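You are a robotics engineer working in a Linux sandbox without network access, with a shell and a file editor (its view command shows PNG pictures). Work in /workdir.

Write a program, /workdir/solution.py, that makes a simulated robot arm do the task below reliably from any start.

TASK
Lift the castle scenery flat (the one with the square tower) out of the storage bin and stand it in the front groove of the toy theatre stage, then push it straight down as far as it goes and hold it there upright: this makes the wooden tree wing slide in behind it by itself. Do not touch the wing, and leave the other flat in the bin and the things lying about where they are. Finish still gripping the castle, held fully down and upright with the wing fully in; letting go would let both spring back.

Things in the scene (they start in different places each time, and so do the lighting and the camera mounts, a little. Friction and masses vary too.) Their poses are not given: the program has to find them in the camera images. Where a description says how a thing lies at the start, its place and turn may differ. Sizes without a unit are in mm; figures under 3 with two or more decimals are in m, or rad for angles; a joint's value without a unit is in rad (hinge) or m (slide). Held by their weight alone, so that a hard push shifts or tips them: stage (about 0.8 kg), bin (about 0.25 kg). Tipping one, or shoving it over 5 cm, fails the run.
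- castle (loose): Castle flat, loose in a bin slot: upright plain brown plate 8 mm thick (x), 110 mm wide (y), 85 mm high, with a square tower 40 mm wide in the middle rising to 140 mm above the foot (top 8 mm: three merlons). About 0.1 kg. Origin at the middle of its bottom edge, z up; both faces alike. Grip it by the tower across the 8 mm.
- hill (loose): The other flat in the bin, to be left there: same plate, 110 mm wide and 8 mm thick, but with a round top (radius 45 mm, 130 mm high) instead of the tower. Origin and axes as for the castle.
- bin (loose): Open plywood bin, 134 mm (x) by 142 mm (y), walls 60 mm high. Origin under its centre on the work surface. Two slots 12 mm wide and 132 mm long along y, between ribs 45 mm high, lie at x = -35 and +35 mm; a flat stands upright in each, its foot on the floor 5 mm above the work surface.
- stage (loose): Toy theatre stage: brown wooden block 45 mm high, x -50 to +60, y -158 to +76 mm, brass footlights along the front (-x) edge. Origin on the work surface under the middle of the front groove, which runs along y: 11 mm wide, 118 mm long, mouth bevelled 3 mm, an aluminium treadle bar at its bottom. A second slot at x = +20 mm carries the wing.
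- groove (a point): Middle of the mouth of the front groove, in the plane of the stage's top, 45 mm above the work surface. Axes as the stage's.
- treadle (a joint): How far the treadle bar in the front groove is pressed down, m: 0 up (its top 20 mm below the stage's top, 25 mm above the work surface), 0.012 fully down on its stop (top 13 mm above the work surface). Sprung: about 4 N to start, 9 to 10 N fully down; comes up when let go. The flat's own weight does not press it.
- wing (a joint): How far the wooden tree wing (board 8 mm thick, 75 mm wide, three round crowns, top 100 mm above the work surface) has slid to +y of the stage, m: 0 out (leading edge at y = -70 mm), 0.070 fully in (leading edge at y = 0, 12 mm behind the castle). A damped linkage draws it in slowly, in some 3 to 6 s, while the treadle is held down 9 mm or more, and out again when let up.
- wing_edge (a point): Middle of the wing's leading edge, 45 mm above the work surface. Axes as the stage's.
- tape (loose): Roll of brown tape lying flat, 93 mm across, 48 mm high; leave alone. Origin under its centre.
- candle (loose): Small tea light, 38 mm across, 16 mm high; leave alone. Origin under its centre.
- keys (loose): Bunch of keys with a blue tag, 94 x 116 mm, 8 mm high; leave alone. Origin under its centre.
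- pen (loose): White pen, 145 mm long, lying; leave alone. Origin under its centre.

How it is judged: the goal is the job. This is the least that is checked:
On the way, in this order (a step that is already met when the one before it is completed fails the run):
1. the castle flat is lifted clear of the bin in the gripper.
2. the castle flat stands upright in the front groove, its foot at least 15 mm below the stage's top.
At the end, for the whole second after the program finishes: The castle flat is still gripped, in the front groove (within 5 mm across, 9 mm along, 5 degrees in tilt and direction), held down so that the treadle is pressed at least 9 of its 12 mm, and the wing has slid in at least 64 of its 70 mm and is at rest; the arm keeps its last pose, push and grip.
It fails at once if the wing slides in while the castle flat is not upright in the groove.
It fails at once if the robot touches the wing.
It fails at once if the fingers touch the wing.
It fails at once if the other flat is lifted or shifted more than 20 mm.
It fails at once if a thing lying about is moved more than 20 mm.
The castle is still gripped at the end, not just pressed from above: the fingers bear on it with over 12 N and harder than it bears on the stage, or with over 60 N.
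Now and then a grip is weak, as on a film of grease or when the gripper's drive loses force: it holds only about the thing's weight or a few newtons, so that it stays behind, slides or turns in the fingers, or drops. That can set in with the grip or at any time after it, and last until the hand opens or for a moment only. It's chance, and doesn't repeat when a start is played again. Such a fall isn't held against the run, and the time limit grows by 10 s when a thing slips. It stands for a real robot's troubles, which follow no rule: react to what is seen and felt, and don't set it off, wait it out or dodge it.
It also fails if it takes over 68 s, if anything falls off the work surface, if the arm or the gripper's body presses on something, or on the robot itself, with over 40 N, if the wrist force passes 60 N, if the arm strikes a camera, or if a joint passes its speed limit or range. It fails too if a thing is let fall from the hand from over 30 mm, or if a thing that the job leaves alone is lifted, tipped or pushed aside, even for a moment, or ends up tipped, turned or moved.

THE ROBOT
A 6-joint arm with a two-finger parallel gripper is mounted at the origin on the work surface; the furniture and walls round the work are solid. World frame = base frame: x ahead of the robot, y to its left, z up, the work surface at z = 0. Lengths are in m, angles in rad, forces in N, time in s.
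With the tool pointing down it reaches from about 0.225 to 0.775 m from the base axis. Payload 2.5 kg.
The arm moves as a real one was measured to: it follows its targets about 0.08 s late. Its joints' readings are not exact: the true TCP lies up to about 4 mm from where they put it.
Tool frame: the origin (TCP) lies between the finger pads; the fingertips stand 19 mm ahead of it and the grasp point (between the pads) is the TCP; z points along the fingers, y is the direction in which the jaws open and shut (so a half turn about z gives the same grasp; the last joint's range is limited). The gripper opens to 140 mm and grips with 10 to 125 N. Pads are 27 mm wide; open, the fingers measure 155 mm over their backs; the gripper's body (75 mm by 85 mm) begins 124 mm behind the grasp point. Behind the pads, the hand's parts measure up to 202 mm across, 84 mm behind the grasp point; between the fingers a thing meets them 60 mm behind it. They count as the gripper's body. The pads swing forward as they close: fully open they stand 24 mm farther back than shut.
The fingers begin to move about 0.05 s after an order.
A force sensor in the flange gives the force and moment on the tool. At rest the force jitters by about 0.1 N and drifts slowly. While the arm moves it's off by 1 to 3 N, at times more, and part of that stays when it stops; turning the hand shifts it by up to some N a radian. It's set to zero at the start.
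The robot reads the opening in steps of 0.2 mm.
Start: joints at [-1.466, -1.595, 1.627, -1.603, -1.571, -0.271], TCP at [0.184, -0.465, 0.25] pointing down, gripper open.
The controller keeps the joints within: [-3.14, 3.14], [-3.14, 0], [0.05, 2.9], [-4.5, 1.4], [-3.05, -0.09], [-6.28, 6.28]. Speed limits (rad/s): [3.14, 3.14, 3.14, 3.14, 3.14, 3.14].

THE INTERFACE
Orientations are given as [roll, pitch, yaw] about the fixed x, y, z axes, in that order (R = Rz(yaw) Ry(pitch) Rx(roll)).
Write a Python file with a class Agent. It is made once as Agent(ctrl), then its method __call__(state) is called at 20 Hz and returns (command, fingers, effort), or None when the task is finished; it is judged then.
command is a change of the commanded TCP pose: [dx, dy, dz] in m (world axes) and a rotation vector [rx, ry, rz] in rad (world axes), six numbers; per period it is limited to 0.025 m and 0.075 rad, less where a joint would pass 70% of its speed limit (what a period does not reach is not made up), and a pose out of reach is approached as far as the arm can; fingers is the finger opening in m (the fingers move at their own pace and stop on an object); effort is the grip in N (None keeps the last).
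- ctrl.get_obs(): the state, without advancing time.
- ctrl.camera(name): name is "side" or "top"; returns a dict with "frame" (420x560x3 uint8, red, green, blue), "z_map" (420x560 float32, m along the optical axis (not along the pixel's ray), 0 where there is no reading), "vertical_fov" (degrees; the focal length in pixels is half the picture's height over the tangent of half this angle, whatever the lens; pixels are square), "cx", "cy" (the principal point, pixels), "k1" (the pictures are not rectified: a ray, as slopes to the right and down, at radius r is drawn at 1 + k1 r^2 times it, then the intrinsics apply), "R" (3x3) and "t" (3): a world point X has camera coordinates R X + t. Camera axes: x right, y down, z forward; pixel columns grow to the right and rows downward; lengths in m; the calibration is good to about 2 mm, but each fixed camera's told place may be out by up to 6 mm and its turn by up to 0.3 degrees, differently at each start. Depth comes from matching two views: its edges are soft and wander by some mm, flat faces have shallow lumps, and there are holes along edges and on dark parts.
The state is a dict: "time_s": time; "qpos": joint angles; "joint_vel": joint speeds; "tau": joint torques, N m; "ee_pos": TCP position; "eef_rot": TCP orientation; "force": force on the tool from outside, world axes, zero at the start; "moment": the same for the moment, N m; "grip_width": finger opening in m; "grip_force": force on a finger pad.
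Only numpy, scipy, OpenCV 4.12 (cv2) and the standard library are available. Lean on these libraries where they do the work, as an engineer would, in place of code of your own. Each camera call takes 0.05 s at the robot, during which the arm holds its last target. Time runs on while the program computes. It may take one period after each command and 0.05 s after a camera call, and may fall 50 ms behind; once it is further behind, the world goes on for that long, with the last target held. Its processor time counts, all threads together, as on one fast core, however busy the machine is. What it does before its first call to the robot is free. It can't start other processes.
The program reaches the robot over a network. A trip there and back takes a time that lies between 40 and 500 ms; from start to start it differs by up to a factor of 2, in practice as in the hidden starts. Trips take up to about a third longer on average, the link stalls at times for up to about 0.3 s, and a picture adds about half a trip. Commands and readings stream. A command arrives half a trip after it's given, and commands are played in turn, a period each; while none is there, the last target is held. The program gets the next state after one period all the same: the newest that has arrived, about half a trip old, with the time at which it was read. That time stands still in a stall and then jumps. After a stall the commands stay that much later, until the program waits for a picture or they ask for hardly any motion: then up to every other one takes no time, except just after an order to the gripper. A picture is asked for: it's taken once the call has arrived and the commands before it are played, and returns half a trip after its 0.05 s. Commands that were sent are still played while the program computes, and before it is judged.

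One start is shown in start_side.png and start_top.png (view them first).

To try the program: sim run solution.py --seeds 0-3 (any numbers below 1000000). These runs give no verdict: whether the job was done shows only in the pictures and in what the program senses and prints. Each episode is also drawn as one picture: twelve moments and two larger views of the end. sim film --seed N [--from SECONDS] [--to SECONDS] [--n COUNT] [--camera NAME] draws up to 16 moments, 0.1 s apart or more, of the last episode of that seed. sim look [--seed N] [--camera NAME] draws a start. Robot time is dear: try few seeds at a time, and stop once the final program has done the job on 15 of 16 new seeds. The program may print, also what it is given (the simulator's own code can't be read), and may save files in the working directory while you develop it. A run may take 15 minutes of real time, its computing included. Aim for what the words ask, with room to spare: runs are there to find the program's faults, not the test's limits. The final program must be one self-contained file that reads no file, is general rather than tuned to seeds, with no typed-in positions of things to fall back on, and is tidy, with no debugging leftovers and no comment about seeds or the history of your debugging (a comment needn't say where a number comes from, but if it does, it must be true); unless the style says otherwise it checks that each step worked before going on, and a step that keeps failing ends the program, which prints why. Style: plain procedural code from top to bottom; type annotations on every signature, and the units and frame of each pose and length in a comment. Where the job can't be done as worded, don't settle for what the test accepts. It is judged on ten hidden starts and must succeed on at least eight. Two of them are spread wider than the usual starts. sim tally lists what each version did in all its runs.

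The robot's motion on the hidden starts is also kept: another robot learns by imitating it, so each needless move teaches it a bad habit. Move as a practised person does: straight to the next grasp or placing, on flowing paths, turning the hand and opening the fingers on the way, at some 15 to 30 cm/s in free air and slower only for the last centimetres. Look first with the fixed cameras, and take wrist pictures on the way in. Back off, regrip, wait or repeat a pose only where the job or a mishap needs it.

View /workdir/start_side.png

View /workdir/start_top.png

```bash
cd /workdir; ls -la; sim --help; sim run --help; sim look --help; sim film --help; nproc; python3 -c "import matplotlib; print(1)"; python3 --version
```

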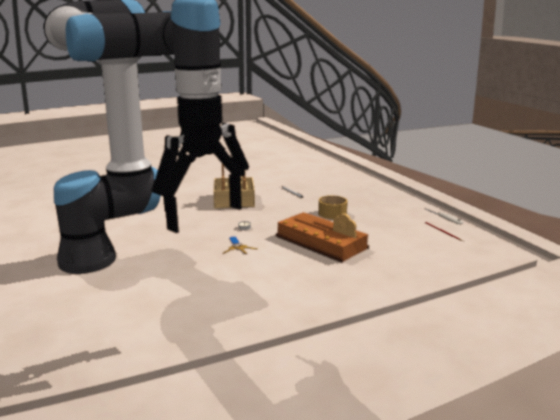

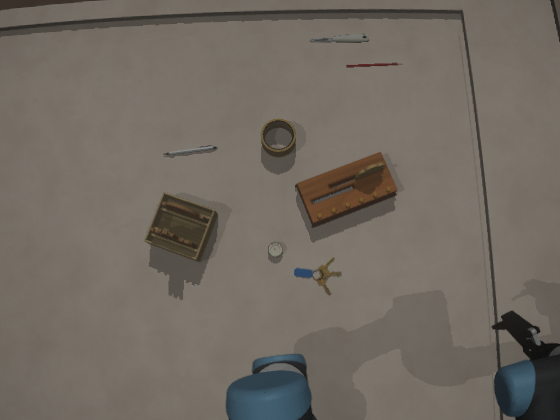

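```text
total 548
drwxr-xr-x  3 agent agent   4096 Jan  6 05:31 .
drwxr-xr-x 23 root  root    4096 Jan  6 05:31 ..
drwxr-xr-x  2 agent agent   4096 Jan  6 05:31 pics
-rw-r--r--  1 agent agent 314413 Jan  1  1970 start_side.png
-rw-r--r--  1 agent agent 230881 Jan  1  1970 start_top.png
usage: sim [-h] {run,look,film,tally} ...

positional arguments:
  {run,look,film,tally}

options:
  -h, --help            show this help message and exit
usage: sim run [-h] [--seeds SEEDS] [--film] program

positional arguments:
  program

options:
  -h, --help     show this help message and exit
  --seeds SEEDS
  --film
usage: sim look [-h] [--seed SEED] [--camera CAMERA]

options:
  -h, --help       show this help message and exit
  --seed SEED
  --camera CAMERA
usage: sim film [-h] [--seed SEED] [--from START] [--to STOP] [--n N]
                [--camera CAMERA]

options:
  -h, --help       show this help message and exit
  --seed SEED
  --from START
  --to STOP
  --n N
  --camera CAMERA
4
Python 3.13.15
Traceback (most recent call last):
  File "<string>", line 1, in <module>
    import matplotlib; print(1)
    ^^^^^^^^^^^^^^^^^
ModuleNotFoundError: No module named 'matplotlib'
```

```bash
cd /workdir; mkdir -p data; cat > cap.py <<'E'
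import pickle, time, os, numpy as np
class Agent:
    def __init__(s, ctrl):
        s.c=ctrl
    def __call__(s, st):
        d={'st':st}
        for n in ('top','side'):
            d[n]=s.c.camera(n); print(n, s.c.get_obs()['time_s'])
        d['top2']=s.c.camera('top')
        k=len(os.listdir('/workdir/data'))
        pickle.dump(d,open('/workdir/data/c%d_%d.pkl'%(k,os.getpid()),'wb'))
        print(k, st)
        for n in ('top','side'):
            print({k:v for k,v in d[n].items() if k not in('frame','z_map')})
        return None
E
time sim run cap.py --seeds 0-1; ls data pics
```

```text
seed 0: ran (1.97 s)
  peaks (forces smoothed over 0.04 s; joint_speed as a share of its limit): {'wrist_N': 0.02, 'joint_speed': 0.0}
  printed:
    top 0.1667
    side 0.375
    1 {'time_s': 0.0, 'qpos': array([-1.466304, -1.5945  ,  1.6272  , -1.6035  , -1.5708  , -0.271308]), 'joint_vel': array([ 1.58798649e-03, -4.69332894e-04, -2.33683678e-03, -6.01174087e-04,
           -1.75498784e-03, -5.66226877e-05]), 'tau': array([ 4.33903515e-02, -2.25812558e+01, -2.37055832e+01, -2.69985019e+00,
            2.61015840e-03,  2.12147883e-02]), 'ee_pos': array([ 0.18351227, -0.46511467,  0.25019886]), 'eef_rot': array([ 3.14158813e+00, -2.55445470e-06, -1.19499600e+00]), 'force': array([0., 0., 0.]), 'moment': array([-4.76335004e-05, -6.70218568e-04,  4.05422182e-04]), 'grip_force': 0.0, 'grip_width': 0.14007}
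    {'vertical_fov': 43.55914185482492, 'cx': 285.51232342631863, 'cy': 208.1256697270929, 'k1': -0.160181224137274, 'R': array([[ 0.00258169, -0.99999385,  0.00237173],
           [-0.98217253, -0.00298147, -0.18795807],
           [ 0.18796399, -0.0018442 , -0.98217419]]), 't': array([0.00192096, 0.56829165, 1.26600377])}
    {'vertical_fov': 43.18566839979852, 'cx': 280.58365910375414, 'cy': 209.24432640795058, 'k1': -0.1551981210711791, 'R': array([[ 0.8898232 , -0.45577075, -0.02208385],
           [-0.17630142, -0.29875674, -0.9379031 ],
           [ 0.4208711 ,  0.83846135, -0.34619371]]), 't': array([-0.49852192,  0.1468288 ,  1.35370752])}
seed 1: ran (1.9 s)
  peaks (forces smoothed over 0.04 s; joint_speed as a share of its limit): {'wrist_N': 0.02, 'joint_speed': 0.0}
  printed:
    top 0.1417
    side 0.3417
    0 {'time_s': 0.0, 'qpos': array([-1.466304, -1.5945  ,  1.6272  , -1.6035  , -1.5708  , -0.271296]), 'joint_vel': array([ 7.50928566e-05,  5.97151603e-04, -2.01416265e-03,  2.18302673e-04,
            2.45492289e-03,  1.85230164e-03]), 'tau': array([  0.0548902 , -22.65079531, -23.67933657,  -2.69197476,
             0.06121084,   0.04938628]), 'ee_pos': array([ 0.18351227, -0.46511467,  0.25019886]), 'eef_rot': array([ 3.14158813e+00, -2.55450898e-06, -1.19500800e+00]), 'force': array([0., 0., 0.]), 'moment': array([0.00776821, 0.00517851, 0.00292715]), 'grip_force': 0.0, 'grip_width': 0.14007}
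    {'vertical_fov': 43.55914185482492, 'cx': 285.51232342631863, 'cy': 208.1256697270929, 'k1': -0.160181224137274, 'R': array([[-0.01906446, -0.99981188,  0.00357036],
           [-0.98630656,  0.0182216 , -0.1639126 ],
           [ 0.16381671, -0.00664637, -0.9864684 ]]), 't': array([-0.00344446,  0.53626102,  1.27510489])}
    {'vertical_fov': 43.18566839979852, 'cx': 280.58365910375414, 'cy': 209.24432640795058, 'k1': -0.1551981210711791, 'R': array([[ 0.89442785, -0.44710325, -0.00987461],
           [-0.17520869, -0.33001801, -0.92757211],
           [ 0.41146171,  0.83137645, -0.37351368]]), 't': array([-0.50716721,  0.12582363,  1.35697061])}
2 run
data:
c0_861.pkl
c1_860.pkl

pics:

real	0m4.295s
user	0m0.016s
sys	0m0.008s
```

```bash
cd /workdir; rm data/*; for s in 0 1 2 3 4 5 6 7 8 9 10 11; do sim run cap.py --seeds $s >/dev/null; mv data/c*.pkl data/s$s.pkl; done; ls data pics; sim tally
cat > v.py <<'E'
import pickle,numpy as np,cv2
ims=[];ims2=[]
for s in range(12):
    d=pickle.load(open(f'data/s{s}.pkl','rb'))
    ims.append(d['top']['frame'][:,:,::-1]);ims2.append(d['side']['frame'][:,:,::-1])
for n,I in (('a',ims),('b',ims2)):
    cv2.imwrite(f'{n}.png',np.vstack([np.hstack(I[i:i+3]) for i in range(0,12,3)]))
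E
python3 v.py
```

View /workdir/a.png

View /workdir/b.png

```text
data:
s0.pkl
s1.pkl
s10.pkl
s11.pkl
s2.pkl
s3.pkl
s4.pkl
s5.pkl
s6.pkl
s7.pkl
s8.pkl
s9.pkl

pics:
version 1, cap.py: 14 runs, on seeds 0-11; peak wrist force 0 N, highest fall 0 mm, largest shift of a thing to be left alone 0 mm
The program as it stands hasn't run.
```

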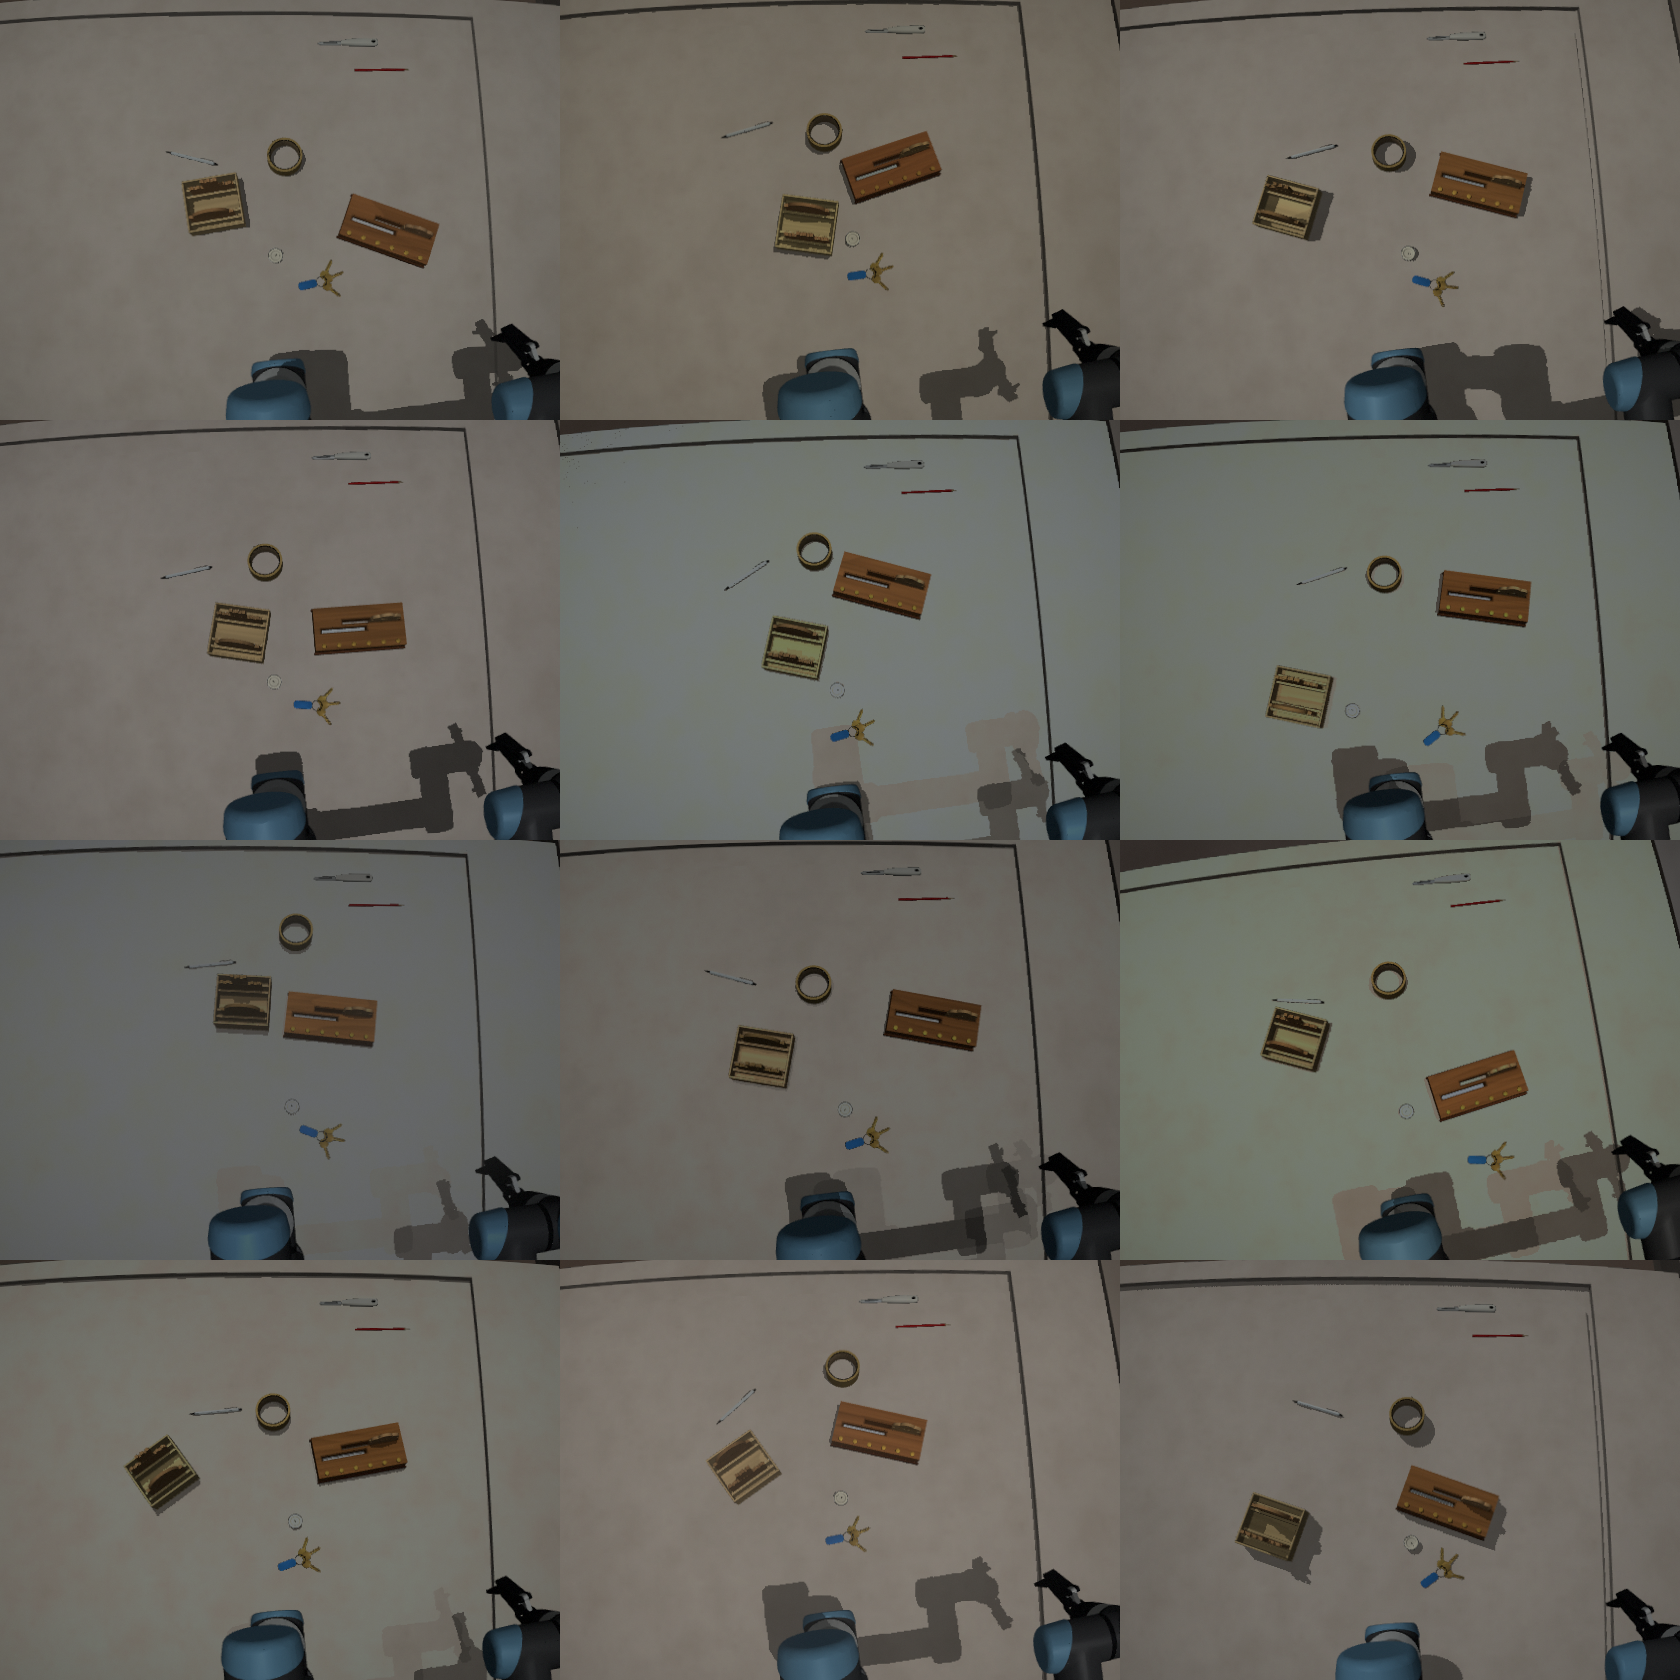

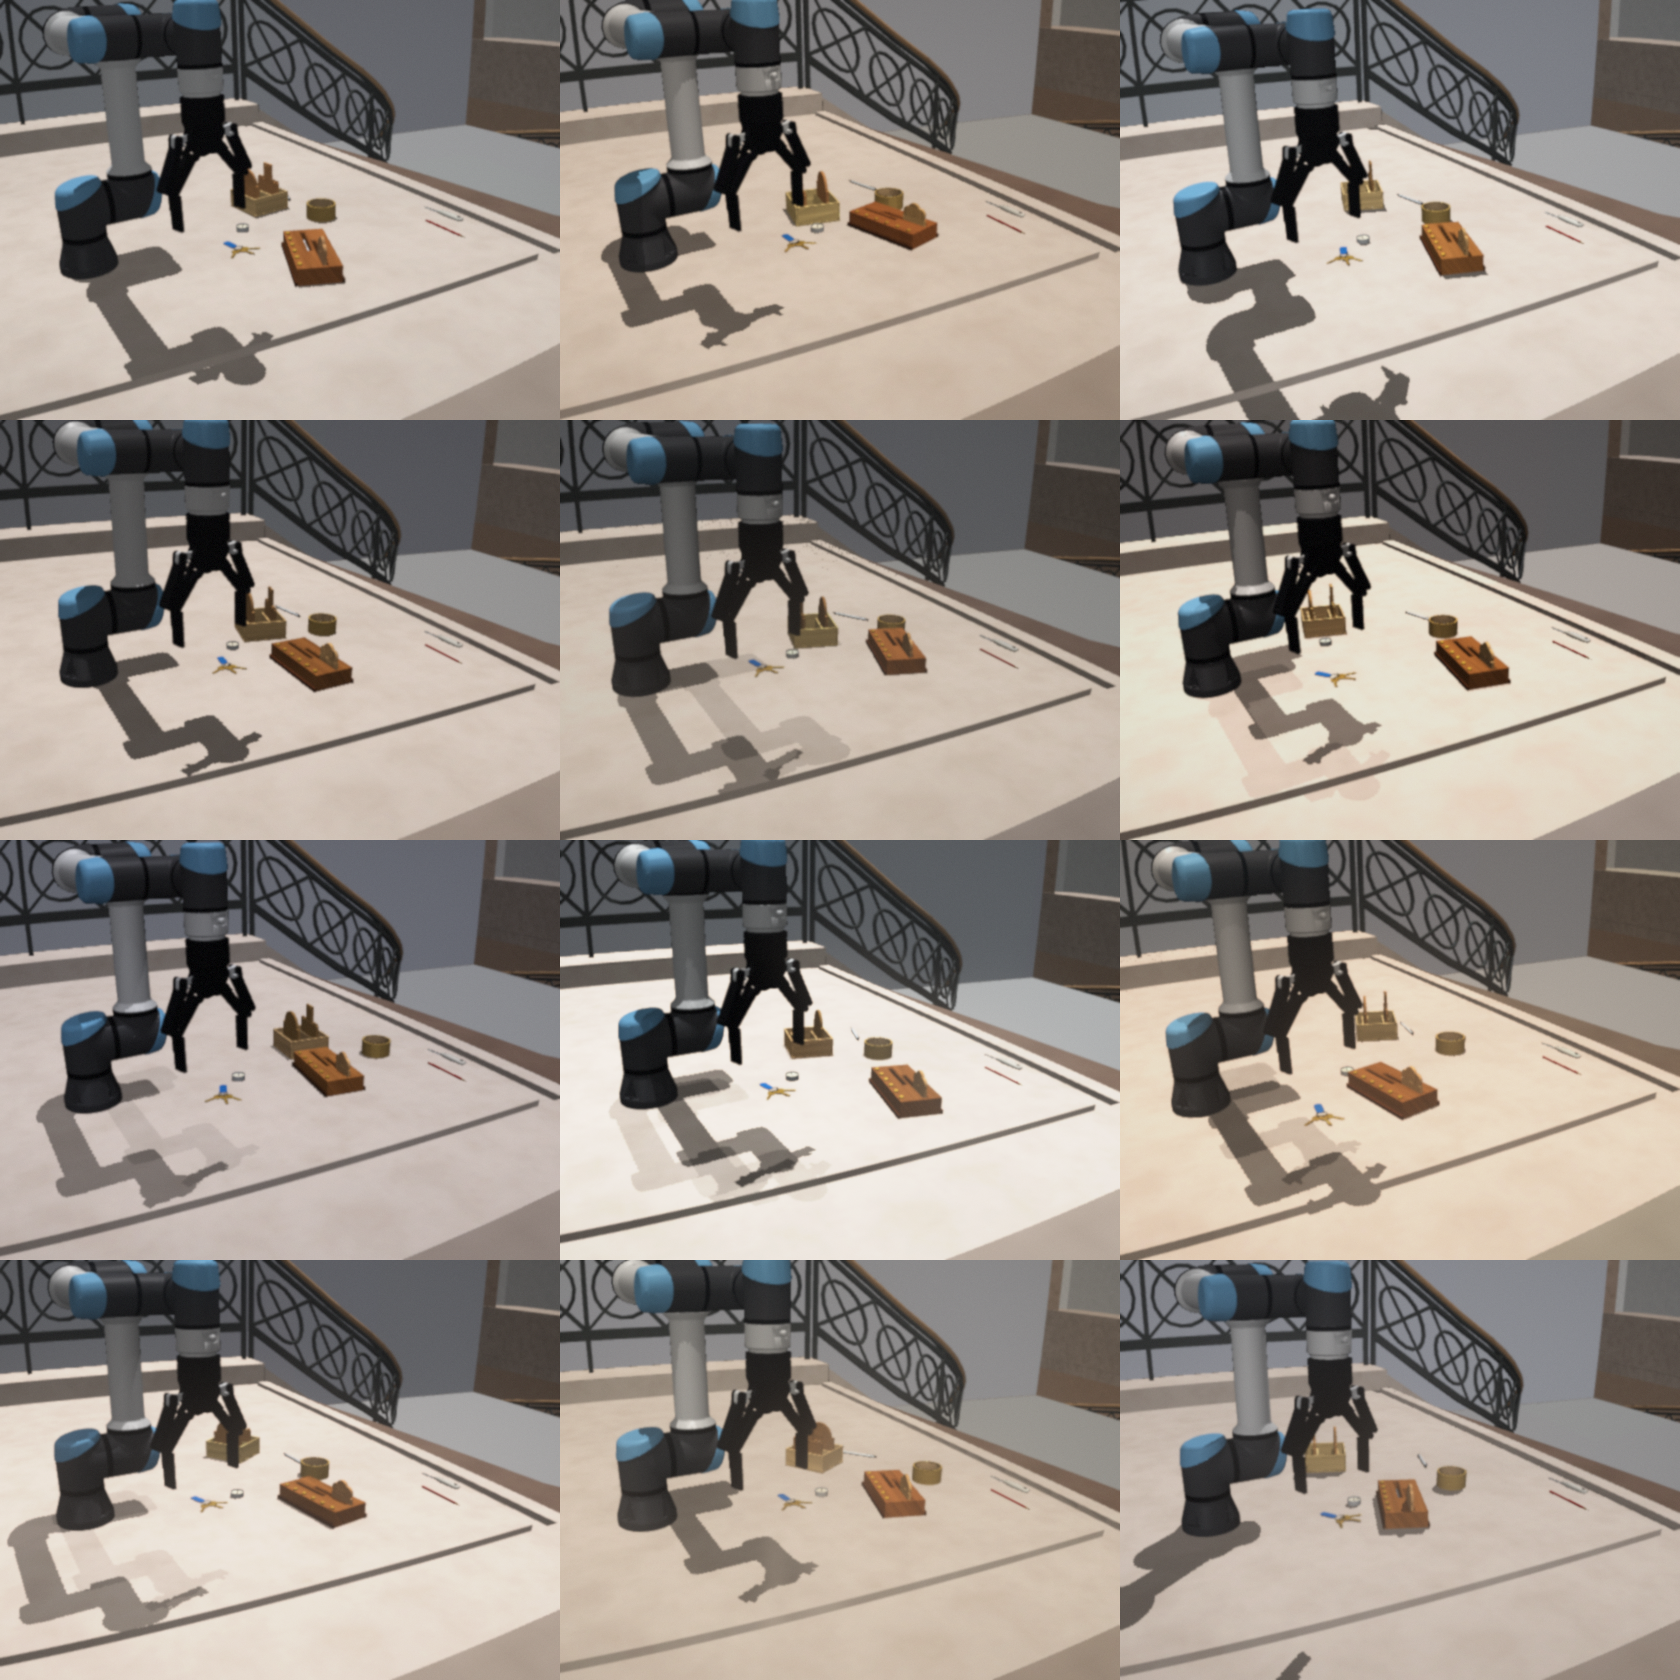

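```bash
cd /workdir; cat > u.py <<'E'
import pickle,numpy as np,cv2
def load(s): return pickle.load(open(f'data/s{s}.pkl','rb'))
def rays(c):
    f=210/np.tan(np.radians(c['vertical_fov'])/2)
    u,v=np.meshgrid(np.arange(560.),np.arange(420.))
    xd=(u-c['cx'])/f; yd=(v-c['cy'])/f
    x,y=xd.copy(),yd.copy()
    for _ in range(10):
        k=1+c['k1']*(x*x+y*y); x=xd/k;y=yd/k
    return np.dstack([x,y,np.ones_like(x)])
def cloud(c):
    P=rays(c)*c['z_map'][...,None]
    W=(P-c['t'])@c['R']; W[c['z_map']==0]=np.nan
    return W
def proj(c,X):
    f=210/np.tan(np.radians(c['vertical_fov'])/2)
    P=X@c['R'].T+c['t']; s=P[...,:2]/P[...,2:]
    return s*(1+c['k1']*(s*s).sum(-1,keepdims=True))*f+[c['cx'],c['cy']]
def hm(z,lo=-.01,hi=.15):
    im=cv2.applyColorMap(np.clip((np.nan_to_num(z)-lo)/(hi-lo)*255,0,255).astype(np.uint8),cv2.COLORMAP_TURBO); im[np.isnan(z)]=0; return im
E
cat > v.py <<'E'
from u import *
rows=[]
for s in (0,1,9,11):
    c=load(s)['top'];W=cloud(c)
    a=np.clip(c['frame'][110:320,110:450,::-1]*1.6,0,255).astype(np.uint8); b=hm(W[110:320,110:450,2])
    rows.append(cv2.resize(np.hstack([a,b]),None,fx=2.6,fy=2.6,interpolation=cv2.INTER_NEAREST))
    print(-c['R'].T@c['t'], np.nanmedian(W[100:300,100:450,2]), np.nanstd(W[20:100,50:250,2]))
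cv2.imwrite('a.png',np.vstack(rows))
d=load(0);print(np.abs(d['top']['z_map']-d['top2']['z_map'])[100:300,100:400].mean(),np.abs(d['top']['frame']*1.-d['top2']['frame']).mean(), -d['side']['R'].T@d['side']['t'])
E
python3 v.py
```

View /workdir/a.png

```text
[0.32019237 0.00595006 1.35024667] 0.004094592132505932 0.00839427193700987
[ 0.3199686  -0.00474053  1.34576292] -0.002862556844518934 0.006894313608945376
[ 0.29417917 -0.01113923  1.36961498] -0.0019653371382669337 0.008794932428566696
[ 0.29749579 -0.00782713  1.34369381] 0.002521977155003615 0.008766045920748516
0.027846906 0.6647108843537415 [-0.10025387 -1.31837705  0.59534694]
```

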